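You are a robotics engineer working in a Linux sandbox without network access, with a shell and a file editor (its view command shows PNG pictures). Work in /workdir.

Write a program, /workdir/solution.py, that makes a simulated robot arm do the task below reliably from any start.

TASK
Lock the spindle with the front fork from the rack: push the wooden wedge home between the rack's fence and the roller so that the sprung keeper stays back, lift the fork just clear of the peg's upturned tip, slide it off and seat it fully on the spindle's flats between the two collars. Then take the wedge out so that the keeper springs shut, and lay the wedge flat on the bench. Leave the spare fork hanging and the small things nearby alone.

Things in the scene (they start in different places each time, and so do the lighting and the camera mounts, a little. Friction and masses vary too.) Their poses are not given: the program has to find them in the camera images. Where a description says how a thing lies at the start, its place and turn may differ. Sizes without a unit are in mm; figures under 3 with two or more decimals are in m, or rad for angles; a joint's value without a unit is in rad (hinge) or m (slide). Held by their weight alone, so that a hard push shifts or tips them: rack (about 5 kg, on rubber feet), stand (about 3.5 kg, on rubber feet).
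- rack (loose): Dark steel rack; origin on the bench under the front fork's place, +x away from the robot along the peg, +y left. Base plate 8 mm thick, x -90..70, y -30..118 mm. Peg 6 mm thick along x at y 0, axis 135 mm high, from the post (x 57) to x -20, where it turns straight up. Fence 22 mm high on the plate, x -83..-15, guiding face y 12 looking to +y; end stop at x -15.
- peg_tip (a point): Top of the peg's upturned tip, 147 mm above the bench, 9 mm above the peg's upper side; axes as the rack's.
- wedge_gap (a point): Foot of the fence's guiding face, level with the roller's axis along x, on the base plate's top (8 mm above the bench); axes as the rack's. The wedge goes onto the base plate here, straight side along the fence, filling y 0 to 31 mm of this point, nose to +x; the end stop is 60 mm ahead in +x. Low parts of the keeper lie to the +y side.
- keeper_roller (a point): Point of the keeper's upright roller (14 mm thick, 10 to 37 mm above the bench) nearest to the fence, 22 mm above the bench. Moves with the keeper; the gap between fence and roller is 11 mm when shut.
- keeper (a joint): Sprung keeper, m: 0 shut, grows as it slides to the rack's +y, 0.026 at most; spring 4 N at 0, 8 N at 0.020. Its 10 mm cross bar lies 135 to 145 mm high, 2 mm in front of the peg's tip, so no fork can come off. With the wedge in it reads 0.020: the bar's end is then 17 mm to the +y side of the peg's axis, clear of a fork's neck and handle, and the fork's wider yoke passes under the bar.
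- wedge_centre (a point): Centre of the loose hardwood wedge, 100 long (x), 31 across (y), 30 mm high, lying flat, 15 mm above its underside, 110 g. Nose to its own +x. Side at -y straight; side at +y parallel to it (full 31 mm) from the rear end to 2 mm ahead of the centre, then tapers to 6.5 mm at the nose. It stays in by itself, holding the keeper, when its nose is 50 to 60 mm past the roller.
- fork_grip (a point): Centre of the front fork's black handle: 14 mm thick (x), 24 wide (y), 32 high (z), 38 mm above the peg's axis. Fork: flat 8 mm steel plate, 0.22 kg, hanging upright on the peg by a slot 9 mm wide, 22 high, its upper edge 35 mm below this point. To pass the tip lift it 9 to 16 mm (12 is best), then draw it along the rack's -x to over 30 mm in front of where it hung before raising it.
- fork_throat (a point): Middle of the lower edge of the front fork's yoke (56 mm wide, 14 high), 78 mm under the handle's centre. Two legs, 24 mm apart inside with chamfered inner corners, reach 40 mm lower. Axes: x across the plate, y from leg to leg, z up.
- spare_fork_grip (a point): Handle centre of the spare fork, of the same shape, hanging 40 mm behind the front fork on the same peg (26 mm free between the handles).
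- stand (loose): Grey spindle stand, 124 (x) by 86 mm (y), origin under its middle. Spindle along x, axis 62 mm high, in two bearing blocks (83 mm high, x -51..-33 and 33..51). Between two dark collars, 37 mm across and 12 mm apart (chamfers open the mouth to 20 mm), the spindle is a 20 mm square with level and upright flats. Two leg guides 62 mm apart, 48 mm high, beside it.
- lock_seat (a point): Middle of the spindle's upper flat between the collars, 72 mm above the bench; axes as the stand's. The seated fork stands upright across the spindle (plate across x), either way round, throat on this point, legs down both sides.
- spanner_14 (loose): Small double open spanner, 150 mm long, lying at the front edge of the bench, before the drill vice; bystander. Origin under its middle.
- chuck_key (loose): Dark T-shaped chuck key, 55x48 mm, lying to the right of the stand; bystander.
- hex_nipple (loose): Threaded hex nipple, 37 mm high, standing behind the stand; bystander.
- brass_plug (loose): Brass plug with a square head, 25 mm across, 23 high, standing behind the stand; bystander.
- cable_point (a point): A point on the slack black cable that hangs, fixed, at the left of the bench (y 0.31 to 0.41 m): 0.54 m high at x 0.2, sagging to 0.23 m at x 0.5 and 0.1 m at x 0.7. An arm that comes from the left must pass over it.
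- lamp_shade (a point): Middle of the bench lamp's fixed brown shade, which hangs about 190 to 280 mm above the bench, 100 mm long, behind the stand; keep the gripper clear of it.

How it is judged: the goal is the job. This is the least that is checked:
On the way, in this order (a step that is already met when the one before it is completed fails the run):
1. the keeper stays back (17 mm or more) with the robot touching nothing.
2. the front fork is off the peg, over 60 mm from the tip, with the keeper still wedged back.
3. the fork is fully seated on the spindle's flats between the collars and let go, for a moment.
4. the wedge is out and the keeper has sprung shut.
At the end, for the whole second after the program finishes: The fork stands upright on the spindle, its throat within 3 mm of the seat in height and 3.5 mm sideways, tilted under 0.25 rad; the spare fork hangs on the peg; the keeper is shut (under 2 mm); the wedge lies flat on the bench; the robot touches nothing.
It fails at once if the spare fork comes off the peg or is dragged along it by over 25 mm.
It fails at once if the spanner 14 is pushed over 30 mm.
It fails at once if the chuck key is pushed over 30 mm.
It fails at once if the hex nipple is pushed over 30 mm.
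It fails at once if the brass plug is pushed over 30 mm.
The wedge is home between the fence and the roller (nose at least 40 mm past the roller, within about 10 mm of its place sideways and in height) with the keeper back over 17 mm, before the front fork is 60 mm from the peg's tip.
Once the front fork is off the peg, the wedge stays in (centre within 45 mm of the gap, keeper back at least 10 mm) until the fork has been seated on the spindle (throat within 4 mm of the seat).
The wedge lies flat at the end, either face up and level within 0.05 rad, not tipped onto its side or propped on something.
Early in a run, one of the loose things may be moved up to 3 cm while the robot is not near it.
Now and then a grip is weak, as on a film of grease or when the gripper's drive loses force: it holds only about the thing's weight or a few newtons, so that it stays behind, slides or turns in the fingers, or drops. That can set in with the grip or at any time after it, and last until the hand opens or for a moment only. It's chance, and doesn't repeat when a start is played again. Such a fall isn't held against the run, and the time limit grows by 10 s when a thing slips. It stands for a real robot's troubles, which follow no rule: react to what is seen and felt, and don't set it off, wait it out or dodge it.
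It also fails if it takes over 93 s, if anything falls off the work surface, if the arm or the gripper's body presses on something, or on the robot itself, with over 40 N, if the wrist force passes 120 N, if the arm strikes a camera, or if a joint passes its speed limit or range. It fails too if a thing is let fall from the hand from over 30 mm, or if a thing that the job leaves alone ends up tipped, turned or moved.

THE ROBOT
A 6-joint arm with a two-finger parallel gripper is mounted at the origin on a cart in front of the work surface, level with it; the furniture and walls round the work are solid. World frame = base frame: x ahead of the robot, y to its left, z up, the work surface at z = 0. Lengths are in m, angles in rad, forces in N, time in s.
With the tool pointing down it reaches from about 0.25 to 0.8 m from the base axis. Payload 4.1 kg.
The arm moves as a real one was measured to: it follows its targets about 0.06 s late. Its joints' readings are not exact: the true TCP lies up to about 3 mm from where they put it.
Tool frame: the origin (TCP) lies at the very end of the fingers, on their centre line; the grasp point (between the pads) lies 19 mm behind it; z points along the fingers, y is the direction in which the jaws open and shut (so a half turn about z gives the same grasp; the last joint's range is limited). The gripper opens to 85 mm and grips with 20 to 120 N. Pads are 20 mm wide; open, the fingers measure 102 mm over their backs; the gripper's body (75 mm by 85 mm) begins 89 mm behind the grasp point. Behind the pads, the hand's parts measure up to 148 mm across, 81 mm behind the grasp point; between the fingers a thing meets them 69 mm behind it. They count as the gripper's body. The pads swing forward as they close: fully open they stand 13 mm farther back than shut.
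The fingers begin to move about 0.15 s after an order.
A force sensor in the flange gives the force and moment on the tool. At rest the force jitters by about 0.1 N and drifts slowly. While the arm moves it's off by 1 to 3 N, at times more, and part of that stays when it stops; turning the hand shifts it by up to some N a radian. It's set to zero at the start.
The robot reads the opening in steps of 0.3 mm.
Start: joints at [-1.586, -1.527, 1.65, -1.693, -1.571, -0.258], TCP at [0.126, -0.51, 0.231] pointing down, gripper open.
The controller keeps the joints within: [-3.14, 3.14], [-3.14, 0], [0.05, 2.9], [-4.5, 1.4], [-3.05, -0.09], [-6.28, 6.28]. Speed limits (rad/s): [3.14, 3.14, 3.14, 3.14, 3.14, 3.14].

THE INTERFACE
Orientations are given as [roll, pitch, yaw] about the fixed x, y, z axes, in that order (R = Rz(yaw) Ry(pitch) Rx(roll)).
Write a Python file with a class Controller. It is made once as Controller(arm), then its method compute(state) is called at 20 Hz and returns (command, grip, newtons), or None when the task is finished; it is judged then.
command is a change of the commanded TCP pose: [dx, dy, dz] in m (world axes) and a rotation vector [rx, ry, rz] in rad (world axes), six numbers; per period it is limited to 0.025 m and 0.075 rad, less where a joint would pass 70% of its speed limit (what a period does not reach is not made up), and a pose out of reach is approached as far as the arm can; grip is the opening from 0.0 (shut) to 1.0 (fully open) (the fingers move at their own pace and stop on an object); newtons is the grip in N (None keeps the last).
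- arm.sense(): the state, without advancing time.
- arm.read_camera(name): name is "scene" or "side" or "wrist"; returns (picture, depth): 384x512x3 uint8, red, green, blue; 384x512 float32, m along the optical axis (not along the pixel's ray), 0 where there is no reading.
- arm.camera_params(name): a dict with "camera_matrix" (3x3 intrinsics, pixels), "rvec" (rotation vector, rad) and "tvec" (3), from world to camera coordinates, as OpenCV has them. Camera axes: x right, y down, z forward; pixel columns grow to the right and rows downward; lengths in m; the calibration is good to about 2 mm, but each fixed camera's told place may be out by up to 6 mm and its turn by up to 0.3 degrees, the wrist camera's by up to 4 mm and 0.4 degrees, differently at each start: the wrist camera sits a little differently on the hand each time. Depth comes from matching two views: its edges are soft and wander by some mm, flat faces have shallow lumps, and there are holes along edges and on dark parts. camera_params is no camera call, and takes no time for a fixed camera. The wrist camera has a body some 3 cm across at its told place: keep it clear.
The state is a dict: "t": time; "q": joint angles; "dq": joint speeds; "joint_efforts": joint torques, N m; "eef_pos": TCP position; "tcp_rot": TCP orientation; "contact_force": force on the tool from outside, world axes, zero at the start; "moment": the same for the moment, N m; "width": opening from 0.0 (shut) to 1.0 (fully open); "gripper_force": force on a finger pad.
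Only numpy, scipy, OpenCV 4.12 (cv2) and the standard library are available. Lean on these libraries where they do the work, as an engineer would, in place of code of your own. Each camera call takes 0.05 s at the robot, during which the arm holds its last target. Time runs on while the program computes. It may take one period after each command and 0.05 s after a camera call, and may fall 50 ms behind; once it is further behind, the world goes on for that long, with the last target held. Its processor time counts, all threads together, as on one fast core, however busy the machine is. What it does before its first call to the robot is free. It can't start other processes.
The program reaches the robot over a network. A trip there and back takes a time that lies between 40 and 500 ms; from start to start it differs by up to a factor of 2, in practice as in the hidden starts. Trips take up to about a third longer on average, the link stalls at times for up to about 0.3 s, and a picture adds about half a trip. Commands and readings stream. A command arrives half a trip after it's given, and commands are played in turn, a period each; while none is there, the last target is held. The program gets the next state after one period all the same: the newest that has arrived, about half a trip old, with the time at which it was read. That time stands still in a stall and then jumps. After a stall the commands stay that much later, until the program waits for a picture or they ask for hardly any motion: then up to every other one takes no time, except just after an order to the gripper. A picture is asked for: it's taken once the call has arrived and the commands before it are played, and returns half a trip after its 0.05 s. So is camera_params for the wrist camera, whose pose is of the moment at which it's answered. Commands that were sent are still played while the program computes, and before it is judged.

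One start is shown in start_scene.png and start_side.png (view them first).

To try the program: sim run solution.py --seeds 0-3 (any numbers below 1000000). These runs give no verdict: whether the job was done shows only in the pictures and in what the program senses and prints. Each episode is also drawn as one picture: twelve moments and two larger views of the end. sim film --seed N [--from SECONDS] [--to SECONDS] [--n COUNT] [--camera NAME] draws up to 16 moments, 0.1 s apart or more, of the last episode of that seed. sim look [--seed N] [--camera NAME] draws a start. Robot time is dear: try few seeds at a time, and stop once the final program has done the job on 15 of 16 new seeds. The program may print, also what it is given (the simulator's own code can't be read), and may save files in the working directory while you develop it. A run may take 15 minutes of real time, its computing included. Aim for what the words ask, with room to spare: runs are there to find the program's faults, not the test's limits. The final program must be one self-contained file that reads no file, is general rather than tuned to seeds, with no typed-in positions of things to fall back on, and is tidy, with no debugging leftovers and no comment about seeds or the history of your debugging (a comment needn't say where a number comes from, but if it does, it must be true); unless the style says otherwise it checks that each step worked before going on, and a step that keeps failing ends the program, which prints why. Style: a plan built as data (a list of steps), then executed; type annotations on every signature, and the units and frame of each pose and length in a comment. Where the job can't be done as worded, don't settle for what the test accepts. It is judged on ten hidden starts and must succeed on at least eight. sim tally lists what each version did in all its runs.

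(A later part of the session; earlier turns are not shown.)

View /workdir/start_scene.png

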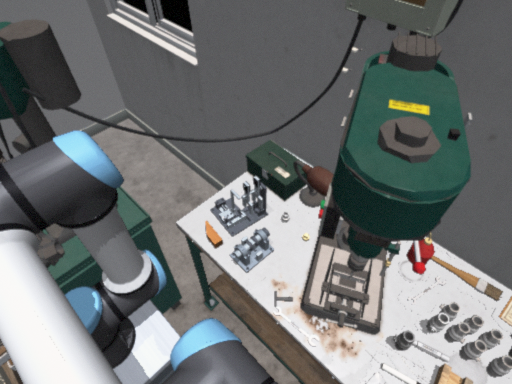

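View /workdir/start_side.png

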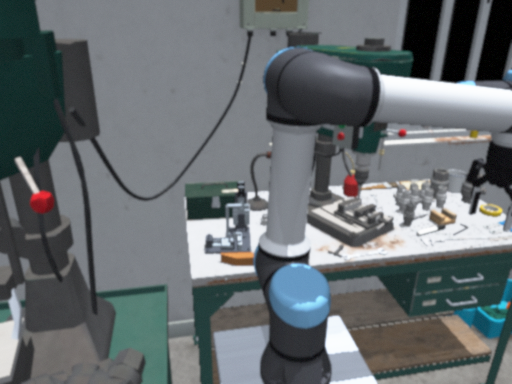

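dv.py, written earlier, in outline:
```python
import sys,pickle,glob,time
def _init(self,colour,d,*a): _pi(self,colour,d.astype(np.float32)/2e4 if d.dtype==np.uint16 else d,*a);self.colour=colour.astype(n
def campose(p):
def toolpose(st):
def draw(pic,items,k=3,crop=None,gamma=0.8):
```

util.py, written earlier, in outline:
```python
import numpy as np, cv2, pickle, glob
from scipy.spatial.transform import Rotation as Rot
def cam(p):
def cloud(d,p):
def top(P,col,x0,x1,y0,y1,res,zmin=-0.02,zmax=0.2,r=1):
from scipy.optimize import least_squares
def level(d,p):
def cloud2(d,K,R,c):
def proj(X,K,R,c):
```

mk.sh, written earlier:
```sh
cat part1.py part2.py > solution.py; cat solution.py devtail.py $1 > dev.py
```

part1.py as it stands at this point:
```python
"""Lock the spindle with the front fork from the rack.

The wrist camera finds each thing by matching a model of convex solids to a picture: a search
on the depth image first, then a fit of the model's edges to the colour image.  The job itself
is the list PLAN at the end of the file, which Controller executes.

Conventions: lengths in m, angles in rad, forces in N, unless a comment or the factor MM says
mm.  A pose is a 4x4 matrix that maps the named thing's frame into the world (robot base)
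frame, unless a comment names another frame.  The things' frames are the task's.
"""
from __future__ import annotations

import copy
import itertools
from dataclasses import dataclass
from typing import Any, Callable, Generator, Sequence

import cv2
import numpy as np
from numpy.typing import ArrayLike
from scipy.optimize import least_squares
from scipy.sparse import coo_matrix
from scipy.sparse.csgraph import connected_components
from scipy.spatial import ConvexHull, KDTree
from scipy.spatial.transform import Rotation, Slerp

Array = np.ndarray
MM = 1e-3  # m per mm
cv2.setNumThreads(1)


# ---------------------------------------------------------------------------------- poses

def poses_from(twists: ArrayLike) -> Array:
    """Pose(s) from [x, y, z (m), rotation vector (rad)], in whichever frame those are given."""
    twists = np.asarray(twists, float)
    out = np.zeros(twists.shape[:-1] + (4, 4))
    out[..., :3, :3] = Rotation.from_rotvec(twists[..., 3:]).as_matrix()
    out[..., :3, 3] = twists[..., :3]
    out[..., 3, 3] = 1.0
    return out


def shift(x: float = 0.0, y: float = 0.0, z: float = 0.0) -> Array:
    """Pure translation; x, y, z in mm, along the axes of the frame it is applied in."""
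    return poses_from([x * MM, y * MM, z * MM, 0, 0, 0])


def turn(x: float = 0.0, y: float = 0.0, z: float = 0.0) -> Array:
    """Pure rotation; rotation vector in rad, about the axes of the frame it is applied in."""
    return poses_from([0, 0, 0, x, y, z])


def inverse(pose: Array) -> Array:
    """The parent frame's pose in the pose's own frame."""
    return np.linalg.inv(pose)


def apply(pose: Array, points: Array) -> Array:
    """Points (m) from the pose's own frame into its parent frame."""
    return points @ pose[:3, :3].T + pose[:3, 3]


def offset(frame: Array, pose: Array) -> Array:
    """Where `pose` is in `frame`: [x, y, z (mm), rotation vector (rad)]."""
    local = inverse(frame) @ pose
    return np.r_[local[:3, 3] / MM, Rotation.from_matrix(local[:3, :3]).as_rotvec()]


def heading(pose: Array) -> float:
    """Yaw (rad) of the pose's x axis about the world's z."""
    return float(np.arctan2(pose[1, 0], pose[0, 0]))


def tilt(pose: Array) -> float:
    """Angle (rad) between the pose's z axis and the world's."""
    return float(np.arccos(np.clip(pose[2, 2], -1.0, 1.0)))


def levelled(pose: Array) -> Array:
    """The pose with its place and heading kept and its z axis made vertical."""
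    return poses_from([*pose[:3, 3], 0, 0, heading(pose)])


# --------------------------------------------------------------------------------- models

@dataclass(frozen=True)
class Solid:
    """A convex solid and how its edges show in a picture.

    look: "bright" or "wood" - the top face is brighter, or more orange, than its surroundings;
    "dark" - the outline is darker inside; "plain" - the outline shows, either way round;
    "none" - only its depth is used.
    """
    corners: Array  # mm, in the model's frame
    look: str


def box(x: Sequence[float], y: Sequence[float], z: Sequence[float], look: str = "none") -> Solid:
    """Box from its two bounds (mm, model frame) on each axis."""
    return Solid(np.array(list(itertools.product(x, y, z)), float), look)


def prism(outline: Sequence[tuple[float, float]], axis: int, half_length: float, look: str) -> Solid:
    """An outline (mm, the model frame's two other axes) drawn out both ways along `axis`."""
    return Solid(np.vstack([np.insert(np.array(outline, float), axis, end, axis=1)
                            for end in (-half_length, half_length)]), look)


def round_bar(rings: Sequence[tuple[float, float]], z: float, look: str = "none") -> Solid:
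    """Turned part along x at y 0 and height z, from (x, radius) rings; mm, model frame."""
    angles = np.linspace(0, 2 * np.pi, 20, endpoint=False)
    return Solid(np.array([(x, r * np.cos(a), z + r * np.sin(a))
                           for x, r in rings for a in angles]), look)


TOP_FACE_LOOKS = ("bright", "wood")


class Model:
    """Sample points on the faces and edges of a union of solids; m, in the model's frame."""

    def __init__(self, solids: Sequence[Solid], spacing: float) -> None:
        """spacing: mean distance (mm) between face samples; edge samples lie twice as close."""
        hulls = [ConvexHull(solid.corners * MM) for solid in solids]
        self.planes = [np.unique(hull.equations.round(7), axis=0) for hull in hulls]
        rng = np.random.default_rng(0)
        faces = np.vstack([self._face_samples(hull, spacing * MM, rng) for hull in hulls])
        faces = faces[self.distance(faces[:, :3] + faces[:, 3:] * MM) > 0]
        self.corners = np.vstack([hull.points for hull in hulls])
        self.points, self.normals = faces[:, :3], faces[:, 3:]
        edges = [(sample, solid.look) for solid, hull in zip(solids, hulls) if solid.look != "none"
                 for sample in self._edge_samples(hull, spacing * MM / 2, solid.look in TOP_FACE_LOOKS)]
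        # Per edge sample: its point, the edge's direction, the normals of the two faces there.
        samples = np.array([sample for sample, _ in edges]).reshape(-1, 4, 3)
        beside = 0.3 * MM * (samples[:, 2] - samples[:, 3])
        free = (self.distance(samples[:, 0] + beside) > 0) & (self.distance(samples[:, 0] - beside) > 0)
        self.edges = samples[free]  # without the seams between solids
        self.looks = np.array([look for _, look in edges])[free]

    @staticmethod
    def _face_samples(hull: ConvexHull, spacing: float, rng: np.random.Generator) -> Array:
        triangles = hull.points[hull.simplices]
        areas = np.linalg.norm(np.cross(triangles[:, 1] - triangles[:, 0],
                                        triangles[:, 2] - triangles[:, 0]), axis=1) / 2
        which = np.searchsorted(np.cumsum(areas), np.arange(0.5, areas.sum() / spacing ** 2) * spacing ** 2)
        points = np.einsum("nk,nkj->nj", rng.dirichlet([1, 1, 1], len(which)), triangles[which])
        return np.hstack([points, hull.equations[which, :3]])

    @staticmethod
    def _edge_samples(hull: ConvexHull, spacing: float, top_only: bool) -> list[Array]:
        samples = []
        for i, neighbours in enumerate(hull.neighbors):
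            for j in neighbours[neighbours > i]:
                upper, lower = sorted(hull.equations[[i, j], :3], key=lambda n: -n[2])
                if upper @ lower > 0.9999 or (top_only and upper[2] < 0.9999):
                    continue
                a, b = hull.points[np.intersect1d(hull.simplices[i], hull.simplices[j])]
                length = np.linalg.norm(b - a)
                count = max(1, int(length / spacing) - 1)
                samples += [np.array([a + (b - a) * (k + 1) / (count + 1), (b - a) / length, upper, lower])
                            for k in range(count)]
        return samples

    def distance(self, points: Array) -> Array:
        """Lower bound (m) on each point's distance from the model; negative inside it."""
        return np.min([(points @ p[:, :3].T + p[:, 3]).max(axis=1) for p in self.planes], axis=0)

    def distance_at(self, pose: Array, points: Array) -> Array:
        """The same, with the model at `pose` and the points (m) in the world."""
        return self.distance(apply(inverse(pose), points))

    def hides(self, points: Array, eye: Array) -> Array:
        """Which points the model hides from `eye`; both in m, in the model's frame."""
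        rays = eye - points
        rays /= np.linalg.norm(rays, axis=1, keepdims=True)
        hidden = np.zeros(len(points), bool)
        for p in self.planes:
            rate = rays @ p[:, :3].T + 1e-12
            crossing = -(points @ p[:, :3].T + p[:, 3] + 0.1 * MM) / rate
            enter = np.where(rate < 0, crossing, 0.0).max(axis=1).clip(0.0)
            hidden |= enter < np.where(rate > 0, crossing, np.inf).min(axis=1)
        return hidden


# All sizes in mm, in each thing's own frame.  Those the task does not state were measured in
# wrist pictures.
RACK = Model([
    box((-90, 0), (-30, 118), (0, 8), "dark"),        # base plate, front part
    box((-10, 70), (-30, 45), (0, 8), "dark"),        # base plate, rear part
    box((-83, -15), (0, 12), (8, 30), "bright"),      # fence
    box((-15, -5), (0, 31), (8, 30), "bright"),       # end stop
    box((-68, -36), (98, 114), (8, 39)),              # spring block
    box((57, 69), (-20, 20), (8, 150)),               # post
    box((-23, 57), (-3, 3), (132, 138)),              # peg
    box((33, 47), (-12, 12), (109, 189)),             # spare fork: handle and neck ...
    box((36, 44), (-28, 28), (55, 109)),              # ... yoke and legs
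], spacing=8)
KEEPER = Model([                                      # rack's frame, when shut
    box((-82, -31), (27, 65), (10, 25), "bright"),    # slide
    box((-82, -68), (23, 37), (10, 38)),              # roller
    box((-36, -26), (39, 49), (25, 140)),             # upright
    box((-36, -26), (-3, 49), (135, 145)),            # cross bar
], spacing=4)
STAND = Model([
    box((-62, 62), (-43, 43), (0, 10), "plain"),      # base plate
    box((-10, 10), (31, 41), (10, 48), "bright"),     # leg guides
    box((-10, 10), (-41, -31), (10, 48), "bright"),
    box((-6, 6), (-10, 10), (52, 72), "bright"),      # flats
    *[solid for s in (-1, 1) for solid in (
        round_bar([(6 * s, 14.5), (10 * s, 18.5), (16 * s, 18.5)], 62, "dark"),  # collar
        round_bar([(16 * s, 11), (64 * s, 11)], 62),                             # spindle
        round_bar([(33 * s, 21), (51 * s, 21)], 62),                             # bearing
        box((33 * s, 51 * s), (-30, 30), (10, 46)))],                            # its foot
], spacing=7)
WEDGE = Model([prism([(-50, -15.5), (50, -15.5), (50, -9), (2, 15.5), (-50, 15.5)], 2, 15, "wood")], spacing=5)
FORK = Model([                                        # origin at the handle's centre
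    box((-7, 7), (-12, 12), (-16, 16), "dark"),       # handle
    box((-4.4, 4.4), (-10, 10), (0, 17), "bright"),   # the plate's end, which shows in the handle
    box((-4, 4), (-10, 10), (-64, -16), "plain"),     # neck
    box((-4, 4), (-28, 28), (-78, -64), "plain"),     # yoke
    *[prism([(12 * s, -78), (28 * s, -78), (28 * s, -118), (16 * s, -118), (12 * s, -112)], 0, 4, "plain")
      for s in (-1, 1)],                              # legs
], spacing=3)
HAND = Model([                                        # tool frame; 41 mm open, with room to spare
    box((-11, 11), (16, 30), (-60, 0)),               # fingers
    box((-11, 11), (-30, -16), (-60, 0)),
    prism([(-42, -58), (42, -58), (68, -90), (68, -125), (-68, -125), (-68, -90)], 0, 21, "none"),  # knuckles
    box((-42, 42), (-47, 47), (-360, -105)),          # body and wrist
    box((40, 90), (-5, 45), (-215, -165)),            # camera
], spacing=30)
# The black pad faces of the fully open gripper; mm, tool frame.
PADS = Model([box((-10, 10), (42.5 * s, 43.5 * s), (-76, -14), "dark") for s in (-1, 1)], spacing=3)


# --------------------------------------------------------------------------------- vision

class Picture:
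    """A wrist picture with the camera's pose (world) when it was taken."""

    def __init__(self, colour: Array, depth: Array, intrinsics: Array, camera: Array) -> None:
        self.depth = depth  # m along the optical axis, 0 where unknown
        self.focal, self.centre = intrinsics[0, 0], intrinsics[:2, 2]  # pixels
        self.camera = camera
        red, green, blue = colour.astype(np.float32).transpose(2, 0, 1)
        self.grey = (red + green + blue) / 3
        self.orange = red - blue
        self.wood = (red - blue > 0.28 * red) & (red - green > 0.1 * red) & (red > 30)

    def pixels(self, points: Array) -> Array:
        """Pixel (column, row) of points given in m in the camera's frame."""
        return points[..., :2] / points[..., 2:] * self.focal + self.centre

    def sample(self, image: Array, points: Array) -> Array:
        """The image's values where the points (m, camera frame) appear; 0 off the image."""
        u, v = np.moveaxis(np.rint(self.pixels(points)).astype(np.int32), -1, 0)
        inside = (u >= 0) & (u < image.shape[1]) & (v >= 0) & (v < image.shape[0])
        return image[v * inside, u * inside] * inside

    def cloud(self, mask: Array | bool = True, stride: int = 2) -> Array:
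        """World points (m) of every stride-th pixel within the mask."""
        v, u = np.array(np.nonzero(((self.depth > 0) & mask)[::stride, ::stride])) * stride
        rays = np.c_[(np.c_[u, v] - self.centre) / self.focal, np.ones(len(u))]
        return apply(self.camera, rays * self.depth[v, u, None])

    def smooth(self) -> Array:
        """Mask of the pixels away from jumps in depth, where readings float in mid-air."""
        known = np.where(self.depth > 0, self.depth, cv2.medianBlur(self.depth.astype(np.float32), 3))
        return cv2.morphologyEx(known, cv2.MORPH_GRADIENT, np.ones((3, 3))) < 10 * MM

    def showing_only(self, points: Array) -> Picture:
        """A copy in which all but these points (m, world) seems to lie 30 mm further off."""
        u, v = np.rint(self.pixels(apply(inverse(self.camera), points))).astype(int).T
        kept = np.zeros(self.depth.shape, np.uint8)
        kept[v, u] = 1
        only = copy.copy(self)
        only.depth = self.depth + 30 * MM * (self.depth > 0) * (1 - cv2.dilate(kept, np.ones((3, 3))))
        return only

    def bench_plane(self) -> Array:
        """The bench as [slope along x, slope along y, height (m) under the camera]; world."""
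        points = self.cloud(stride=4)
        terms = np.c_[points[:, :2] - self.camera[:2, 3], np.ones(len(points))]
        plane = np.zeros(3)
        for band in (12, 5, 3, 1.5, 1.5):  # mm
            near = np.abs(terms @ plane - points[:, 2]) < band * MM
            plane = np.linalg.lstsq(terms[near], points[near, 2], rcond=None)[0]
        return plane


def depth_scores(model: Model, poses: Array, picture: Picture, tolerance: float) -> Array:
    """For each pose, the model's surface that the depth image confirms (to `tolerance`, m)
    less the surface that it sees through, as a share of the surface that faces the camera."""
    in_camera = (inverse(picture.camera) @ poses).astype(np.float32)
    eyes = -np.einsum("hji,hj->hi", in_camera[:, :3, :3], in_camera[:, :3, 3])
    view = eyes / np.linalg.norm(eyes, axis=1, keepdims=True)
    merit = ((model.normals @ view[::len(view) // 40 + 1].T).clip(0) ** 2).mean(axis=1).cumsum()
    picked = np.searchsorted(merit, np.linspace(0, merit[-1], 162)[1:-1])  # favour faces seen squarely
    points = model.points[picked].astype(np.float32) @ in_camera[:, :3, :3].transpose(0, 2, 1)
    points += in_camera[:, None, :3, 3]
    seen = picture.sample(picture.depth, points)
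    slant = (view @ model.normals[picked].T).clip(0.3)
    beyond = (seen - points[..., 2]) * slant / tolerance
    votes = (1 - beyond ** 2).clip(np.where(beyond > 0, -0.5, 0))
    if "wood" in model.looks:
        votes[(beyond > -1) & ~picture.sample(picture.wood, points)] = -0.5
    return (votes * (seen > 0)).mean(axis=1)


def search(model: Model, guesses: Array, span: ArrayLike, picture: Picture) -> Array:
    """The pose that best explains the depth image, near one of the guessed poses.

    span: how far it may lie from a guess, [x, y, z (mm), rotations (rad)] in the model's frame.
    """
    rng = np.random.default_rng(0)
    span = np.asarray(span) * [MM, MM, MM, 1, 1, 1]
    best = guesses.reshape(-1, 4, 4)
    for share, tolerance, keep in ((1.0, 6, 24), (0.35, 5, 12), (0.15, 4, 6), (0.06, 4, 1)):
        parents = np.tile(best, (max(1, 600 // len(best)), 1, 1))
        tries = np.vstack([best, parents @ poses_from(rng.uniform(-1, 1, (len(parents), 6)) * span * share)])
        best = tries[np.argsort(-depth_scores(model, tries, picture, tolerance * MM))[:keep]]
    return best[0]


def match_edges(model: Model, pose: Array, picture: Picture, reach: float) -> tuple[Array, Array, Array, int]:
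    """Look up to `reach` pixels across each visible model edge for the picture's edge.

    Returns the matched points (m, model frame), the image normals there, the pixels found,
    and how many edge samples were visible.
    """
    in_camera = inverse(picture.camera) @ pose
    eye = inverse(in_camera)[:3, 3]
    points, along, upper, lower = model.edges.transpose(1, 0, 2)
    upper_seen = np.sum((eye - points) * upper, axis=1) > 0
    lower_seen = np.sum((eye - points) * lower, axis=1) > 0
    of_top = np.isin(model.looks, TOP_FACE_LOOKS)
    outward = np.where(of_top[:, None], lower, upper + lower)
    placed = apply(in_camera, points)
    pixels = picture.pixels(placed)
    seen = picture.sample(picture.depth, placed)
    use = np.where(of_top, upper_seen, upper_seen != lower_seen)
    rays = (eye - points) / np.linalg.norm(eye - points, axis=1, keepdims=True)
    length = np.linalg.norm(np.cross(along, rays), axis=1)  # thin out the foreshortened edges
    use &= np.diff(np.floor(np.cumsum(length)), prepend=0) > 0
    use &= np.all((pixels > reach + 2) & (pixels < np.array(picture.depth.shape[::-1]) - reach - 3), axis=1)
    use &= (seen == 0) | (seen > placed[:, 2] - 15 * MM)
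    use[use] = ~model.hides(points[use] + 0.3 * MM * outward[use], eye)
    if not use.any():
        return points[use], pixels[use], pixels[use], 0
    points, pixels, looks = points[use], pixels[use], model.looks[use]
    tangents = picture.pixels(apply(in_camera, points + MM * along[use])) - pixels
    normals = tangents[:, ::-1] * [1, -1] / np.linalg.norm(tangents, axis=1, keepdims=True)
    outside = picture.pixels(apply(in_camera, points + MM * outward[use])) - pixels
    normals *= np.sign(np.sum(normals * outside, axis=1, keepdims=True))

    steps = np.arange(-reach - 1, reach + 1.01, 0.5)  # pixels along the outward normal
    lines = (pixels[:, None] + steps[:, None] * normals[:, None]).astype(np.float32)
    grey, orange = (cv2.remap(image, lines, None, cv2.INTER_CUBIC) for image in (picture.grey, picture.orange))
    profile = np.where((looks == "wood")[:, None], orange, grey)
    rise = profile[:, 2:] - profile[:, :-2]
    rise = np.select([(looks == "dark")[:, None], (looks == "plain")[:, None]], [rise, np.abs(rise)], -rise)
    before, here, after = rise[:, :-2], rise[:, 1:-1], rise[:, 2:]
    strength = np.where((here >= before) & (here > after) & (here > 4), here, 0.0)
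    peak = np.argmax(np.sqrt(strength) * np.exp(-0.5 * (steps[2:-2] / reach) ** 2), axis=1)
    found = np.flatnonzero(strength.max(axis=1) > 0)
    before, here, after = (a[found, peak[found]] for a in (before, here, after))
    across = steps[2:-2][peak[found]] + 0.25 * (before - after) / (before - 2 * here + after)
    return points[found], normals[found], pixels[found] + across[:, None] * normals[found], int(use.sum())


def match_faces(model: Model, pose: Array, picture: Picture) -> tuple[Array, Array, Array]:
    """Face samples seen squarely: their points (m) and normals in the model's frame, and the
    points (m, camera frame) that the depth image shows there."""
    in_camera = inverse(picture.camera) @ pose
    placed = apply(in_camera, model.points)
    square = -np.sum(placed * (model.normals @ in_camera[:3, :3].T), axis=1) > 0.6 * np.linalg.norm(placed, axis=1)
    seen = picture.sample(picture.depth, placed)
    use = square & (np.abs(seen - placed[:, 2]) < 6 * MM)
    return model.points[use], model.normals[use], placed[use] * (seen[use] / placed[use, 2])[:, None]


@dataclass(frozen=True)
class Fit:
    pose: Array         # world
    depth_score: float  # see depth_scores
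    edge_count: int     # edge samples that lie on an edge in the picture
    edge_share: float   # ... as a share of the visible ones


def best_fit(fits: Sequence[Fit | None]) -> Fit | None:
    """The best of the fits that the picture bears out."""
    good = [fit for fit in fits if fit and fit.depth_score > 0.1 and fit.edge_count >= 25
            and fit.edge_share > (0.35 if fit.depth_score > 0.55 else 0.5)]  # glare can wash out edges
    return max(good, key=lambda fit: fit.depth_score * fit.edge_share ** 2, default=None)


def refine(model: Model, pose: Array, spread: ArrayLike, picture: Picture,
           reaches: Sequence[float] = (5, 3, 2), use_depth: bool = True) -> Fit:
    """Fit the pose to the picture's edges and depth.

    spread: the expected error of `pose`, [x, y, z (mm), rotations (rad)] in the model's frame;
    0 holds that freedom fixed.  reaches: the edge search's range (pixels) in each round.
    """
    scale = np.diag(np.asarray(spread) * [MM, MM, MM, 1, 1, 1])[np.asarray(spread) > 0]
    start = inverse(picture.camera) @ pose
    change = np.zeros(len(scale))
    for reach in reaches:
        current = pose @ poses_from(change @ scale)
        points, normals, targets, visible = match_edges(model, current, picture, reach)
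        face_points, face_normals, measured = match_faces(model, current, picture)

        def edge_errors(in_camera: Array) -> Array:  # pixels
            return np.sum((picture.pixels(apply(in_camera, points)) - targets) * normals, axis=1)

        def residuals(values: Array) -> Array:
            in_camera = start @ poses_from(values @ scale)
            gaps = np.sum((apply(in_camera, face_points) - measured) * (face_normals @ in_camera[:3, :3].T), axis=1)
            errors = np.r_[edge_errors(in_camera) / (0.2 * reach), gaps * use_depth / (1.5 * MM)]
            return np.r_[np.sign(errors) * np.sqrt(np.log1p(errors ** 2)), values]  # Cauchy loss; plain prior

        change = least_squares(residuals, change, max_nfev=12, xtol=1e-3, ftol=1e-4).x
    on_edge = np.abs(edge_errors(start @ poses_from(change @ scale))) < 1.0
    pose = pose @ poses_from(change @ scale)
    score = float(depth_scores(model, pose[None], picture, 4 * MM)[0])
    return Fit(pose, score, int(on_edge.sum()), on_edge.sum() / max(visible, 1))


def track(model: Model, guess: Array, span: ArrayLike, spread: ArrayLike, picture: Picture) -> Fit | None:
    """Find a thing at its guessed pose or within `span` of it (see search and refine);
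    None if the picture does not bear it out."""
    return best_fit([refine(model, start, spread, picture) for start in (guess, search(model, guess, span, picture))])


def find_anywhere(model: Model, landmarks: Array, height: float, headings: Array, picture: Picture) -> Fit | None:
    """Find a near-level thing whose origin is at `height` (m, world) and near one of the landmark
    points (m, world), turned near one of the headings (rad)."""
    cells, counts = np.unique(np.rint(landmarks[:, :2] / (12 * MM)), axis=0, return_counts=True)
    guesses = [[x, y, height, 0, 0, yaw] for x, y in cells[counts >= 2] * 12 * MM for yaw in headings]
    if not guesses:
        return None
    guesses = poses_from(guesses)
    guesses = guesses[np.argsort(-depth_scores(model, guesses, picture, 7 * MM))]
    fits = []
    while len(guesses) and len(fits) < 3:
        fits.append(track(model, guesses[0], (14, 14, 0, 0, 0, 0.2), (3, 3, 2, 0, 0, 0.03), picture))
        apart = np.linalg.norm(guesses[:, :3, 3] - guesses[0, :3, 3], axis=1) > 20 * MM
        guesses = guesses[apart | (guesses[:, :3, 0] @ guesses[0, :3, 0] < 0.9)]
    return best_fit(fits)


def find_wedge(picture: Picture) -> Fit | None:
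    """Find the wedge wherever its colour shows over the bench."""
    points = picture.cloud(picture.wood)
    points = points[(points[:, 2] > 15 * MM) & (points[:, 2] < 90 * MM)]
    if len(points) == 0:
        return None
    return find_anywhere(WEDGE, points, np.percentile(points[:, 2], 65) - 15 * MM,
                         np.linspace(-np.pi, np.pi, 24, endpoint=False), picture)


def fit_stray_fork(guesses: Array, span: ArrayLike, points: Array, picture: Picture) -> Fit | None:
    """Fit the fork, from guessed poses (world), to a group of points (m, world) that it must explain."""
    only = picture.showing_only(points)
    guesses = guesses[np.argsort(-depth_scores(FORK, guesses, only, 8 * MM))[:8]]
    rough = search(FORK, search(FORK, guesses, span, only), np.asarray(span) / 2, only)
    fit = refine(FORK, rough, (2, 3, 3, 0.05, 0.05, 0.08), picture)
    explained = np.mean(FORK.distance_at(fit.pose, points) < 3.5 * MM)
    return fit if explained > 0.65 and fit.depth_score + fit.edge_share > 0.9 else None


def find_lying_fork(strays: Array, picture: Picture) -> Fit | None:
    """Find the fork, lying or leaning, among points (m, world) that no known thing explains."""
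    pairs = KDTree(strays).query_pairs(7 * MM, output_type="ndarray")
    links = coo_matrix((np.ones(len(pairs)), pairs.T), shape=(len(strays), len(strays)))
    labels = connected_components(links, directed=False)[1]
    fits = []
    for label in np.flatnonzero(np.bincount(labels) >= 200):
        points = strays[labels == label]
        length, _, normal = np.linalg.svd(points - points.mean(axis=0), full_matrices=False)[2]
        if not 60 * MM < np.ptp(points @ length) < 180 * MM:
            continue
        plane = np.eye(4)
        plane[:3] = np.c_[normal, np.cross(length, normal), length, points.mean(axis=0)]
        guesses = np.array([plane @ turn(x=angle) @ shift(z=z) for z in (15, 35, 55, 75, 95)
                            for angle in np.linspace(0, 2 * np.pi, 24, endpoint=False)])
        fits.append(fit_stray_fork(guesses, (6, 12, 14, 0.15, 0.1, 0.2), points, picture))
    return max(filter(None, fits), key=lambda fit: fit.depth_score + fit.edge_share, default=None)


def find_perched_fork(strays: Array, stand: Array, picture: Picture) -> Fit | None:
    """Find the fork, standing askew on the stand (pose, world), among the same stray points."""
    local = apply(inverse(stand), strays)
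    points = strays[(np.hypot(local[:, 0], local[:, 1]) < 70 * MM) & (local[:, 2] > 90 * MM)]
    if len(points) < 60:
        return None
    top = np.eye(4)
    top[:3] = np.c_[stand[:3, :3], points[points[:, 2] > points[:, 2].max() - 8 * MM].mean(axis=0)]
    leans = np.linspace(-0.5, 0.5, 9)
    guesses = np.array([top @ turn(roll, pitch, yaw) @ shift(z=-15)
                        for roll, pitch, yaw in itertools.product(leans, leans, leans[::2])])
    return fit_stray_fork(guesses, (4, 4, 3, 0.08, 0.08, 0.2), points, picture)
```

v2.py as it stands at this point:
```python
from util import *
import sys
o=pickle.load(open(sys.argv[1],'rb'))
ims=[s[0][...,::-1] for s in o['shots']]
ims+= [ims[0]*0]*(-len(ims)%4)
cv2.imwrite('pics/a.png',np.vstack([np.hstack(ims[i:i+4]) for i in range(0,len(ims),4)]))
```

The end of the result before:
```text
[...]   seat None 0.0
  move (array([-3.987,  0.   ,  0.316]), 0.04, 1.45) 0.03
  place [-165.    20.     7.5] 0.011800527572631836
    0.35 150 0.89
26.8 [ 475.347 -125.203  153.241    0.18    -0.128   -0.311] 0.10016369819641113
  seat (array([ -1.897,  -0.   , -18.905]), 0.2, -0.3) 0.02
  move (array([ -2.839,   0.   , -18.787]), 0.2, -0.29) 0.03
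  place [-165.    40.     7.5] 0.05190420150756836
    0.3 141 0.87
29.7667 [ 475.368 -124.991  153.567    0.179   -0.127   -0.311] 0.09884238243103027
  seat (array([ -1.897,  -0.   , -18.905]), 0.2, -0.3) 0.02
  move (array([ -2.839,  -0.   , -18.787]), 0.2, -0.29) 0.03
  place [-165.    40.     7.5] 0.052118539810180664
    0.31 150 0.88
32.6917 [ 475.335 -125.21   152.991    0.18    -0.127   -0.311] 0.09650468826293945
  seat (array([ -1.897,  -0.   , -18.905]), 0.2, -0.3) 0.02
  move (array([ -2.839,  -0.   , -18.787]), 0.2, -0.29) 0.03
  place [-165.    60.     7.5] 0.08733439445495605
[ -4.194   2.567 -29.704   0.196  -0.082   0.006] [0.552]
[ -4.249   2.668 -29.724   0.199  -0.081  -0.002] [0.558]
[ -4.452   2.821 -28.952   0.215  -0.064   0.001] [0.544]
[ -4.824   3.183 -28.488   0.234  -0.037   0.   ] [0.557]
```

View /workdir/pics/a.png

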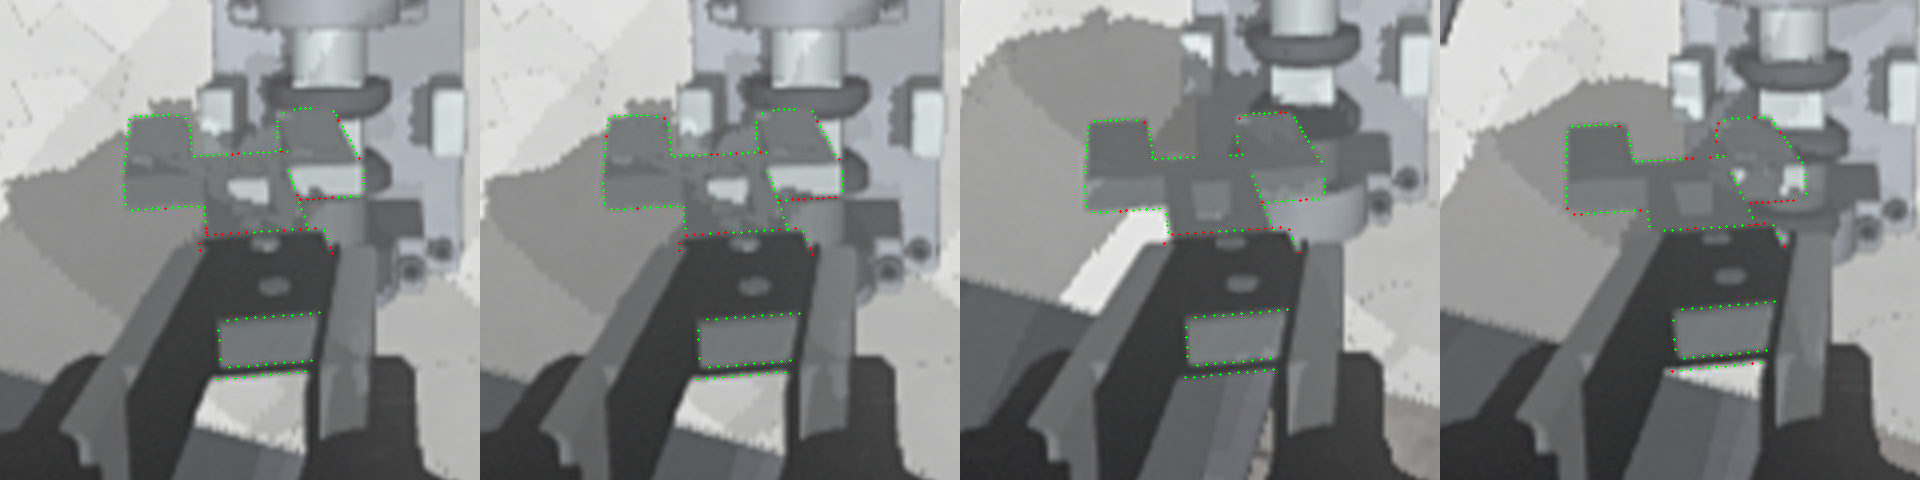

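```bash
cd /workdir; python3 - <<'E'
s=open('part1.py').read()
a='''    good = [fit for fit in fits if fit and fit.depth_score > 0.1 and fit.edge_count >= 25
            and fit.edge_share > (0.35 if fit.depth_score > 0.55 else 0.5)]  # glare can wash out edges
'''
assert a in s
s=s.replace(a,'''    good = [fit for fit in fits if fit and fit.depth_score > 0.1 and fit.edge_count >= 25 and fit.edge_share > 0.5]
''')
open('part1.py','w').write(s)
E
sh mk.sh inj.py; r(){ echo "== $1"; echo "$1" > inject.txt; sim run dev.py --seeds $2 | grep -v "drawn\|printed\| run$"; }
r '("bring the fork to the stand",0.45,0.35,30)' 16-17; r '("push the wedge home",1.0,0.6,34)' 18-19; r '("take the wedge out",0.55,0.6,34)' 20; r '("slide the fork off",0.1,0.3,26)' 21
```

```text
== ("bring the fork to the stand",0.45,0.35,30)
seed 16: ran (32.12 s, 2.39 s of it while the program computed)
  peaks (forces smoothed over 0.04 s; joint_speed as a share of its limit): {'wrist_N': 14.88, 'joint_speed': 0.47}
    23.7 s: 'seat the fork' failed: it has slipped out of the fingers
    26.5 s: 'turn the fallen fork' failed: the hand cannot get at the fork
    28.5 s: 'turn the fallen fork' failed: the hand cannot get at the fork
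    30.4 s: 'turn the fallen fork' failed: the hand cannot get at the fork
    30.4 s: giving up: 'turn the fallen fork' has failed 3 times
    /workdir/data/r_223465_2535.pkl
seed 17: ran (48.42 s, 3.09 s of it while the program computed)
  peaks (forces smoothed over 0.04 s; joint_speed as a share of its limit): {'wrist_N': 14.38, 'joint_speed': 0.43}
    22.9 s: 'bring the fork to the stand' failed: the thing in the fingers cannot be made out
    23.1 s: 'undo bring the fork to the stand' failed: it has slipped out of the fingers
    23.8 s: 'bring the fork to the stand' failed: the thing in the fingers cannot be made out
    46.7 s: done: the spindle is locked, the keeper is shut and the wedge is on the bench
    /workdir/data/r_223479_2536.pkl
== ("push the wedge home",1.0,0.6,34)
seed 18: ran (49.83 s, 2.76 s of it while the program computed)
  peaks (forces smoothed over 0.04 s; joint_speed as a share of its limit): {'wrist_N': 49.92, 'joint_speed': 0.47}
    13.1 s: 'push the wedge home' failed: the way is blocked (33 N)
    48.1 s: done: the spindle is locked, the keeper is shut and the wedge is on the bench
    /workdir/data/r_223543_2571.pkl
seed 19: ran (55.99 s, 3.03 s of it while the program computed)
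  peaks (forces smoothed over 0.04 s; joint_speed as a share of its limit): {'wrist_N': 58.93, 'joint_speed': 0.44}
    13.5 s: 'push the wedge home' failed: the way is blocked (45 N)
    18.6 s: 'bring the wedge to the gap' failed: it has slipped out of the fingers
    54.3 s: done: the spindle is locked, the keeper is shut and the wedge is on the bench
    /workdir/data/r_223582_2572.pkl
== ("take the wedge out",0.55,0.6,34)
seed 20: stopped at 27.26 s: the arm or the gripper's body pressed on something with over 40 N (gripper body on bench_drill_c0) (27.26 s, 1.25 s of it while the program computed)
  peaks (forces smoothed over 0.04 s; joint_speed as a share of its limit): {'wrist_N': 41.03, 'joint_speed': 0.47}
== ("slide the fork off",0.1,0.3,26)
seed 21: stopped at 27.92 s: the arm or the gripper's body pressed on something with over 40 N (gripper body on bench_drill_c0) (27.92 s, 1.36 s of it while the program computed)
  peaks (forces smoothed over 0.04 s; joint_speed as a share of its limit): {'wrist_N': 40.94, 'joint_speed': 0.47}
```

```bash
cd /workdir; sim film --seed 20 --from 21 --to 27.3 --n 8 --camera scene; sim film --seed 21 --from 22 --to 27.9 --n 8 --camera wrist; ls -t pics/film* | head -2
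```

```text
picture: /workdir/pics/part_2_20.png
picture: /workdir/pics/part_3_21.png
pics/film_32_21.png
pics/film_31_20.png
```

View /workdir/pics/film_31_20.png

View /workdir/pics/part_2_20.png

View /workdir/pics/part_3_21.png

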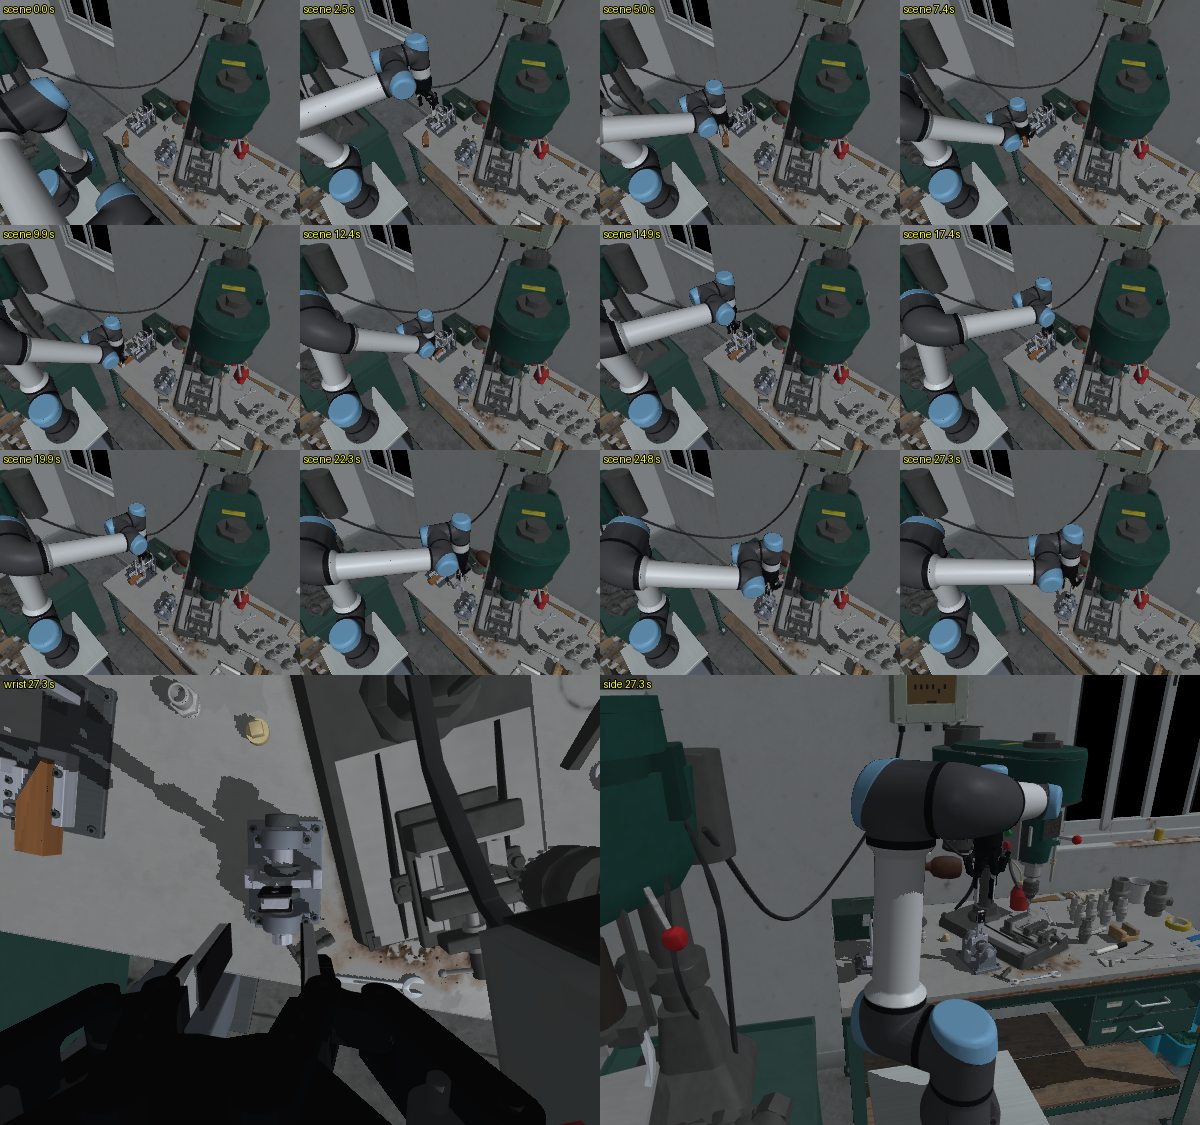

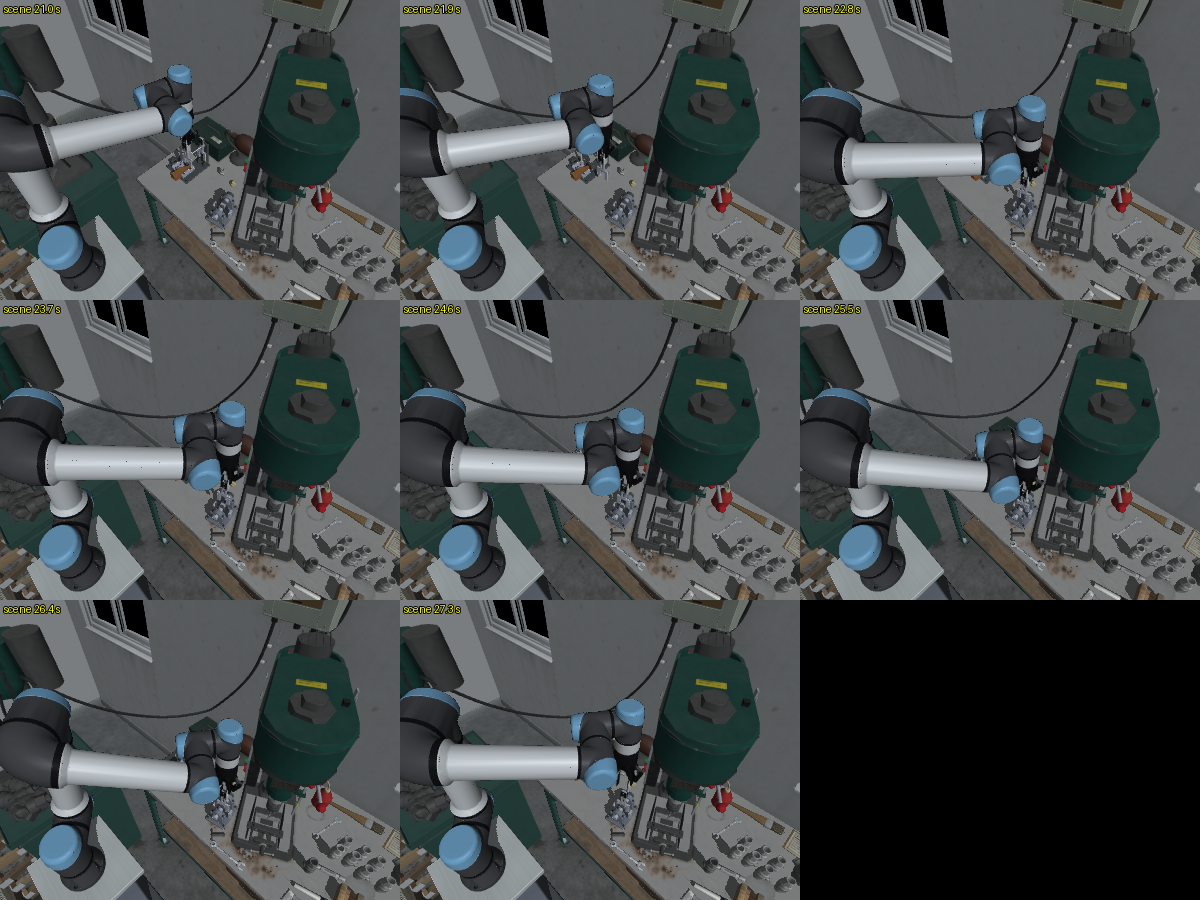

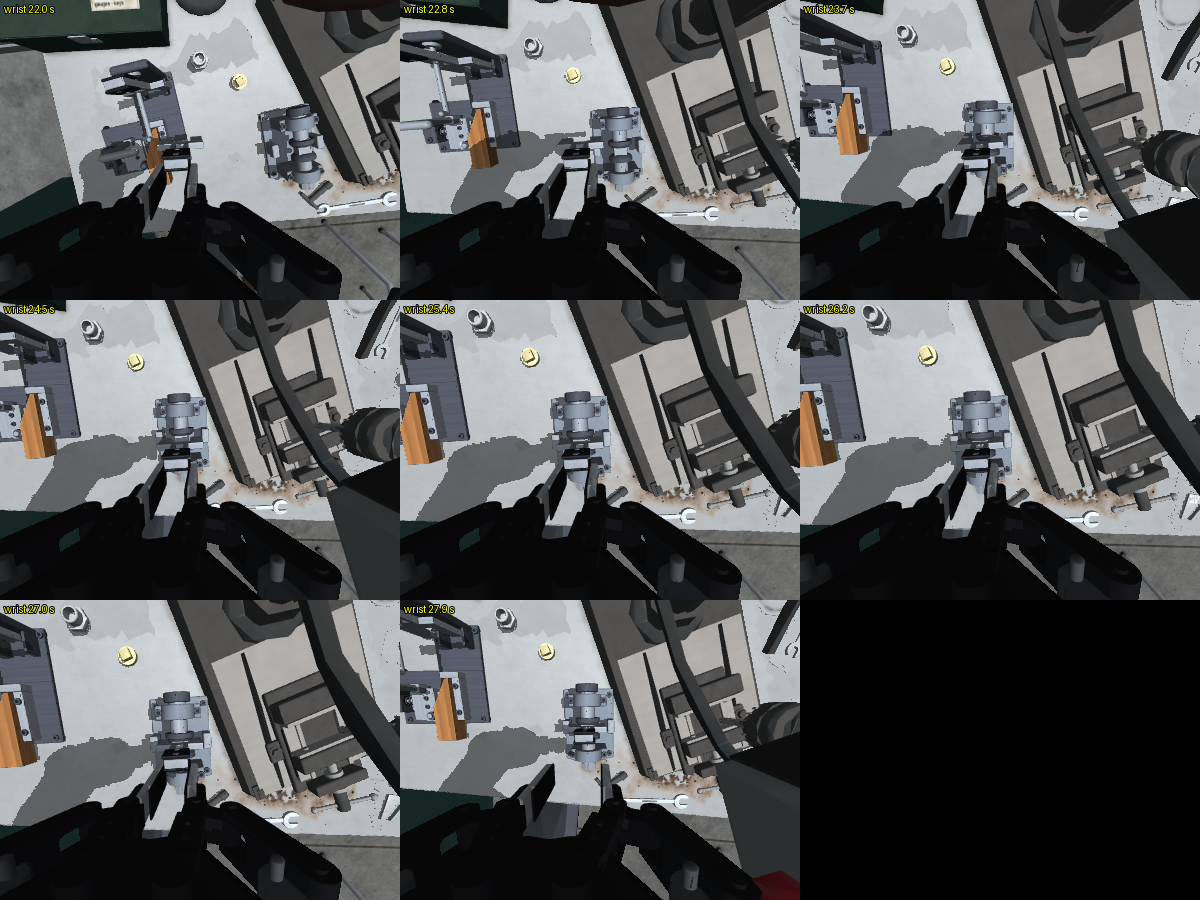

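```bash
cd /workdir; cat > probe2.py <<'E'
def _probe(job):
    r=job.robot
    print('stand',offset(np.eye(4),job.stand))
    for x,y,z,yaw,p in ((450,-60,300,-0.9,-0.9),(470,-80,330,-1.05,-1.25),(470,-80,400,-1.05,-1.25)):
        yield from r.move(shift(x,y,z)@turn(z=yaw)@turn(y=p)@HAND_DOWN,speed=0.2)
        yield from r.look()
    yield from r.move(OVERLOOK,speed=0.2)
    yield from job.look()
    print('stand',offset(np.eye(4),job.stand))
PLAN=PLAN[:2]+[_wrap(Step('probe',_probe,'probe'))]
E
sh mk.sh probe2.py; sim run dev.py --seeds 20,21 | grep -v drawn; cat > t7.py <<'E'
from dv import *
from util import top
f=sorted(glob.glob('data/r_*'))[-2:];P=[];C=[];ims=[]
for g in f:
  for p in pickle.load(open(g,'rb'))['pics'][1:4]:
    pic=Picture(p['colour'],p['depth'],p['K'],p['camera']);m=pic.smooth()&(pic.depth>0.22);P.append(pic.cloud(m,1));C.append(p['colour'][m]);ims.append(p['colour'][...,::-1])
P=np.vstack(P);C=np.vstack(C);np.save('data/drill.npy',P)
out=[]
for z0,z1 in ((.1,.24),(.24,.3),(.3,.36),(.36,.44),(.44,.52),(.52,.65)):
    m=(P[:,2]>z0)&(P[:,2]<z1);a=top(P[m],C[m],.4,.75,-.4,-.1,.0006,r=0);a=a[:,:500].copy();a[a.sum(2)==0]=255
    for x in np.arange(.4,.75,.05): i=int((.75-x)/.0006);a[i-1:i,::3]=(0,0,255);cv2.putText(a,'%.2f'%x,(0,i),0,.4,(255,0,0))
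    for y in np.arange(-.35,-.1,.05): j=int((-.1-y)/.0006);a[::3,j:j+1]=(0,0,255);cv2.putText(a,'%.2f'%y,(j,12),0,.4,(255,0,0))
    cv2.putText(a,'z %.2f-%.2f'%(z0,z1),(40,560),0,.7,(0,0,0),2);out.append(a)
A=np.vstack([np.hstack(out[:3]),np.hstack(out[3:])]);cv2.imwrite('pics/a.png',np.vstack([A,np.hstack(ims[:3])[:,:1500]]))
E
python3 t7.py
```

View /workdir/pics/a.png

```text
seed 20: ran (10.67 s, 0.51 s of it while the program computed)
  peaks (forces smoothed over 0.04 s; joint_speed as a share of its limit): {'wrist_N': 2.29, 'joint_speed': 0.36}
  printed:
    stand [ 535.29 -209.5     0.08    0.      0.      0.18]
    stand [ 516.66 -218.67    0.09    0.      0.      0.19]
    9.2 s: done: the spindle is locked, the keeper is shut and the wedge is on the bench
    /workdir/data/r_223760_2745.pkl
seed 21: ran (10.44 s, 0.51 s of it while the program computed)
  peaks (forces smoothed over 0.04 s; joint_speed as a share of its limit): {'wrist_N': 1.87, 'joint_speed': 0.36}
  printed:
    stand [ 536.13 -213.01    0.25    0.      0.      0.12]
    stand [ 536.13 -213.      0.12    0.      0.      0.12]
    9.0 s: done: the spindle is locked, the keeper is shut and the wedge is on the bench
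    /workdir/data/r_223760_2746.pkl
2 run
```

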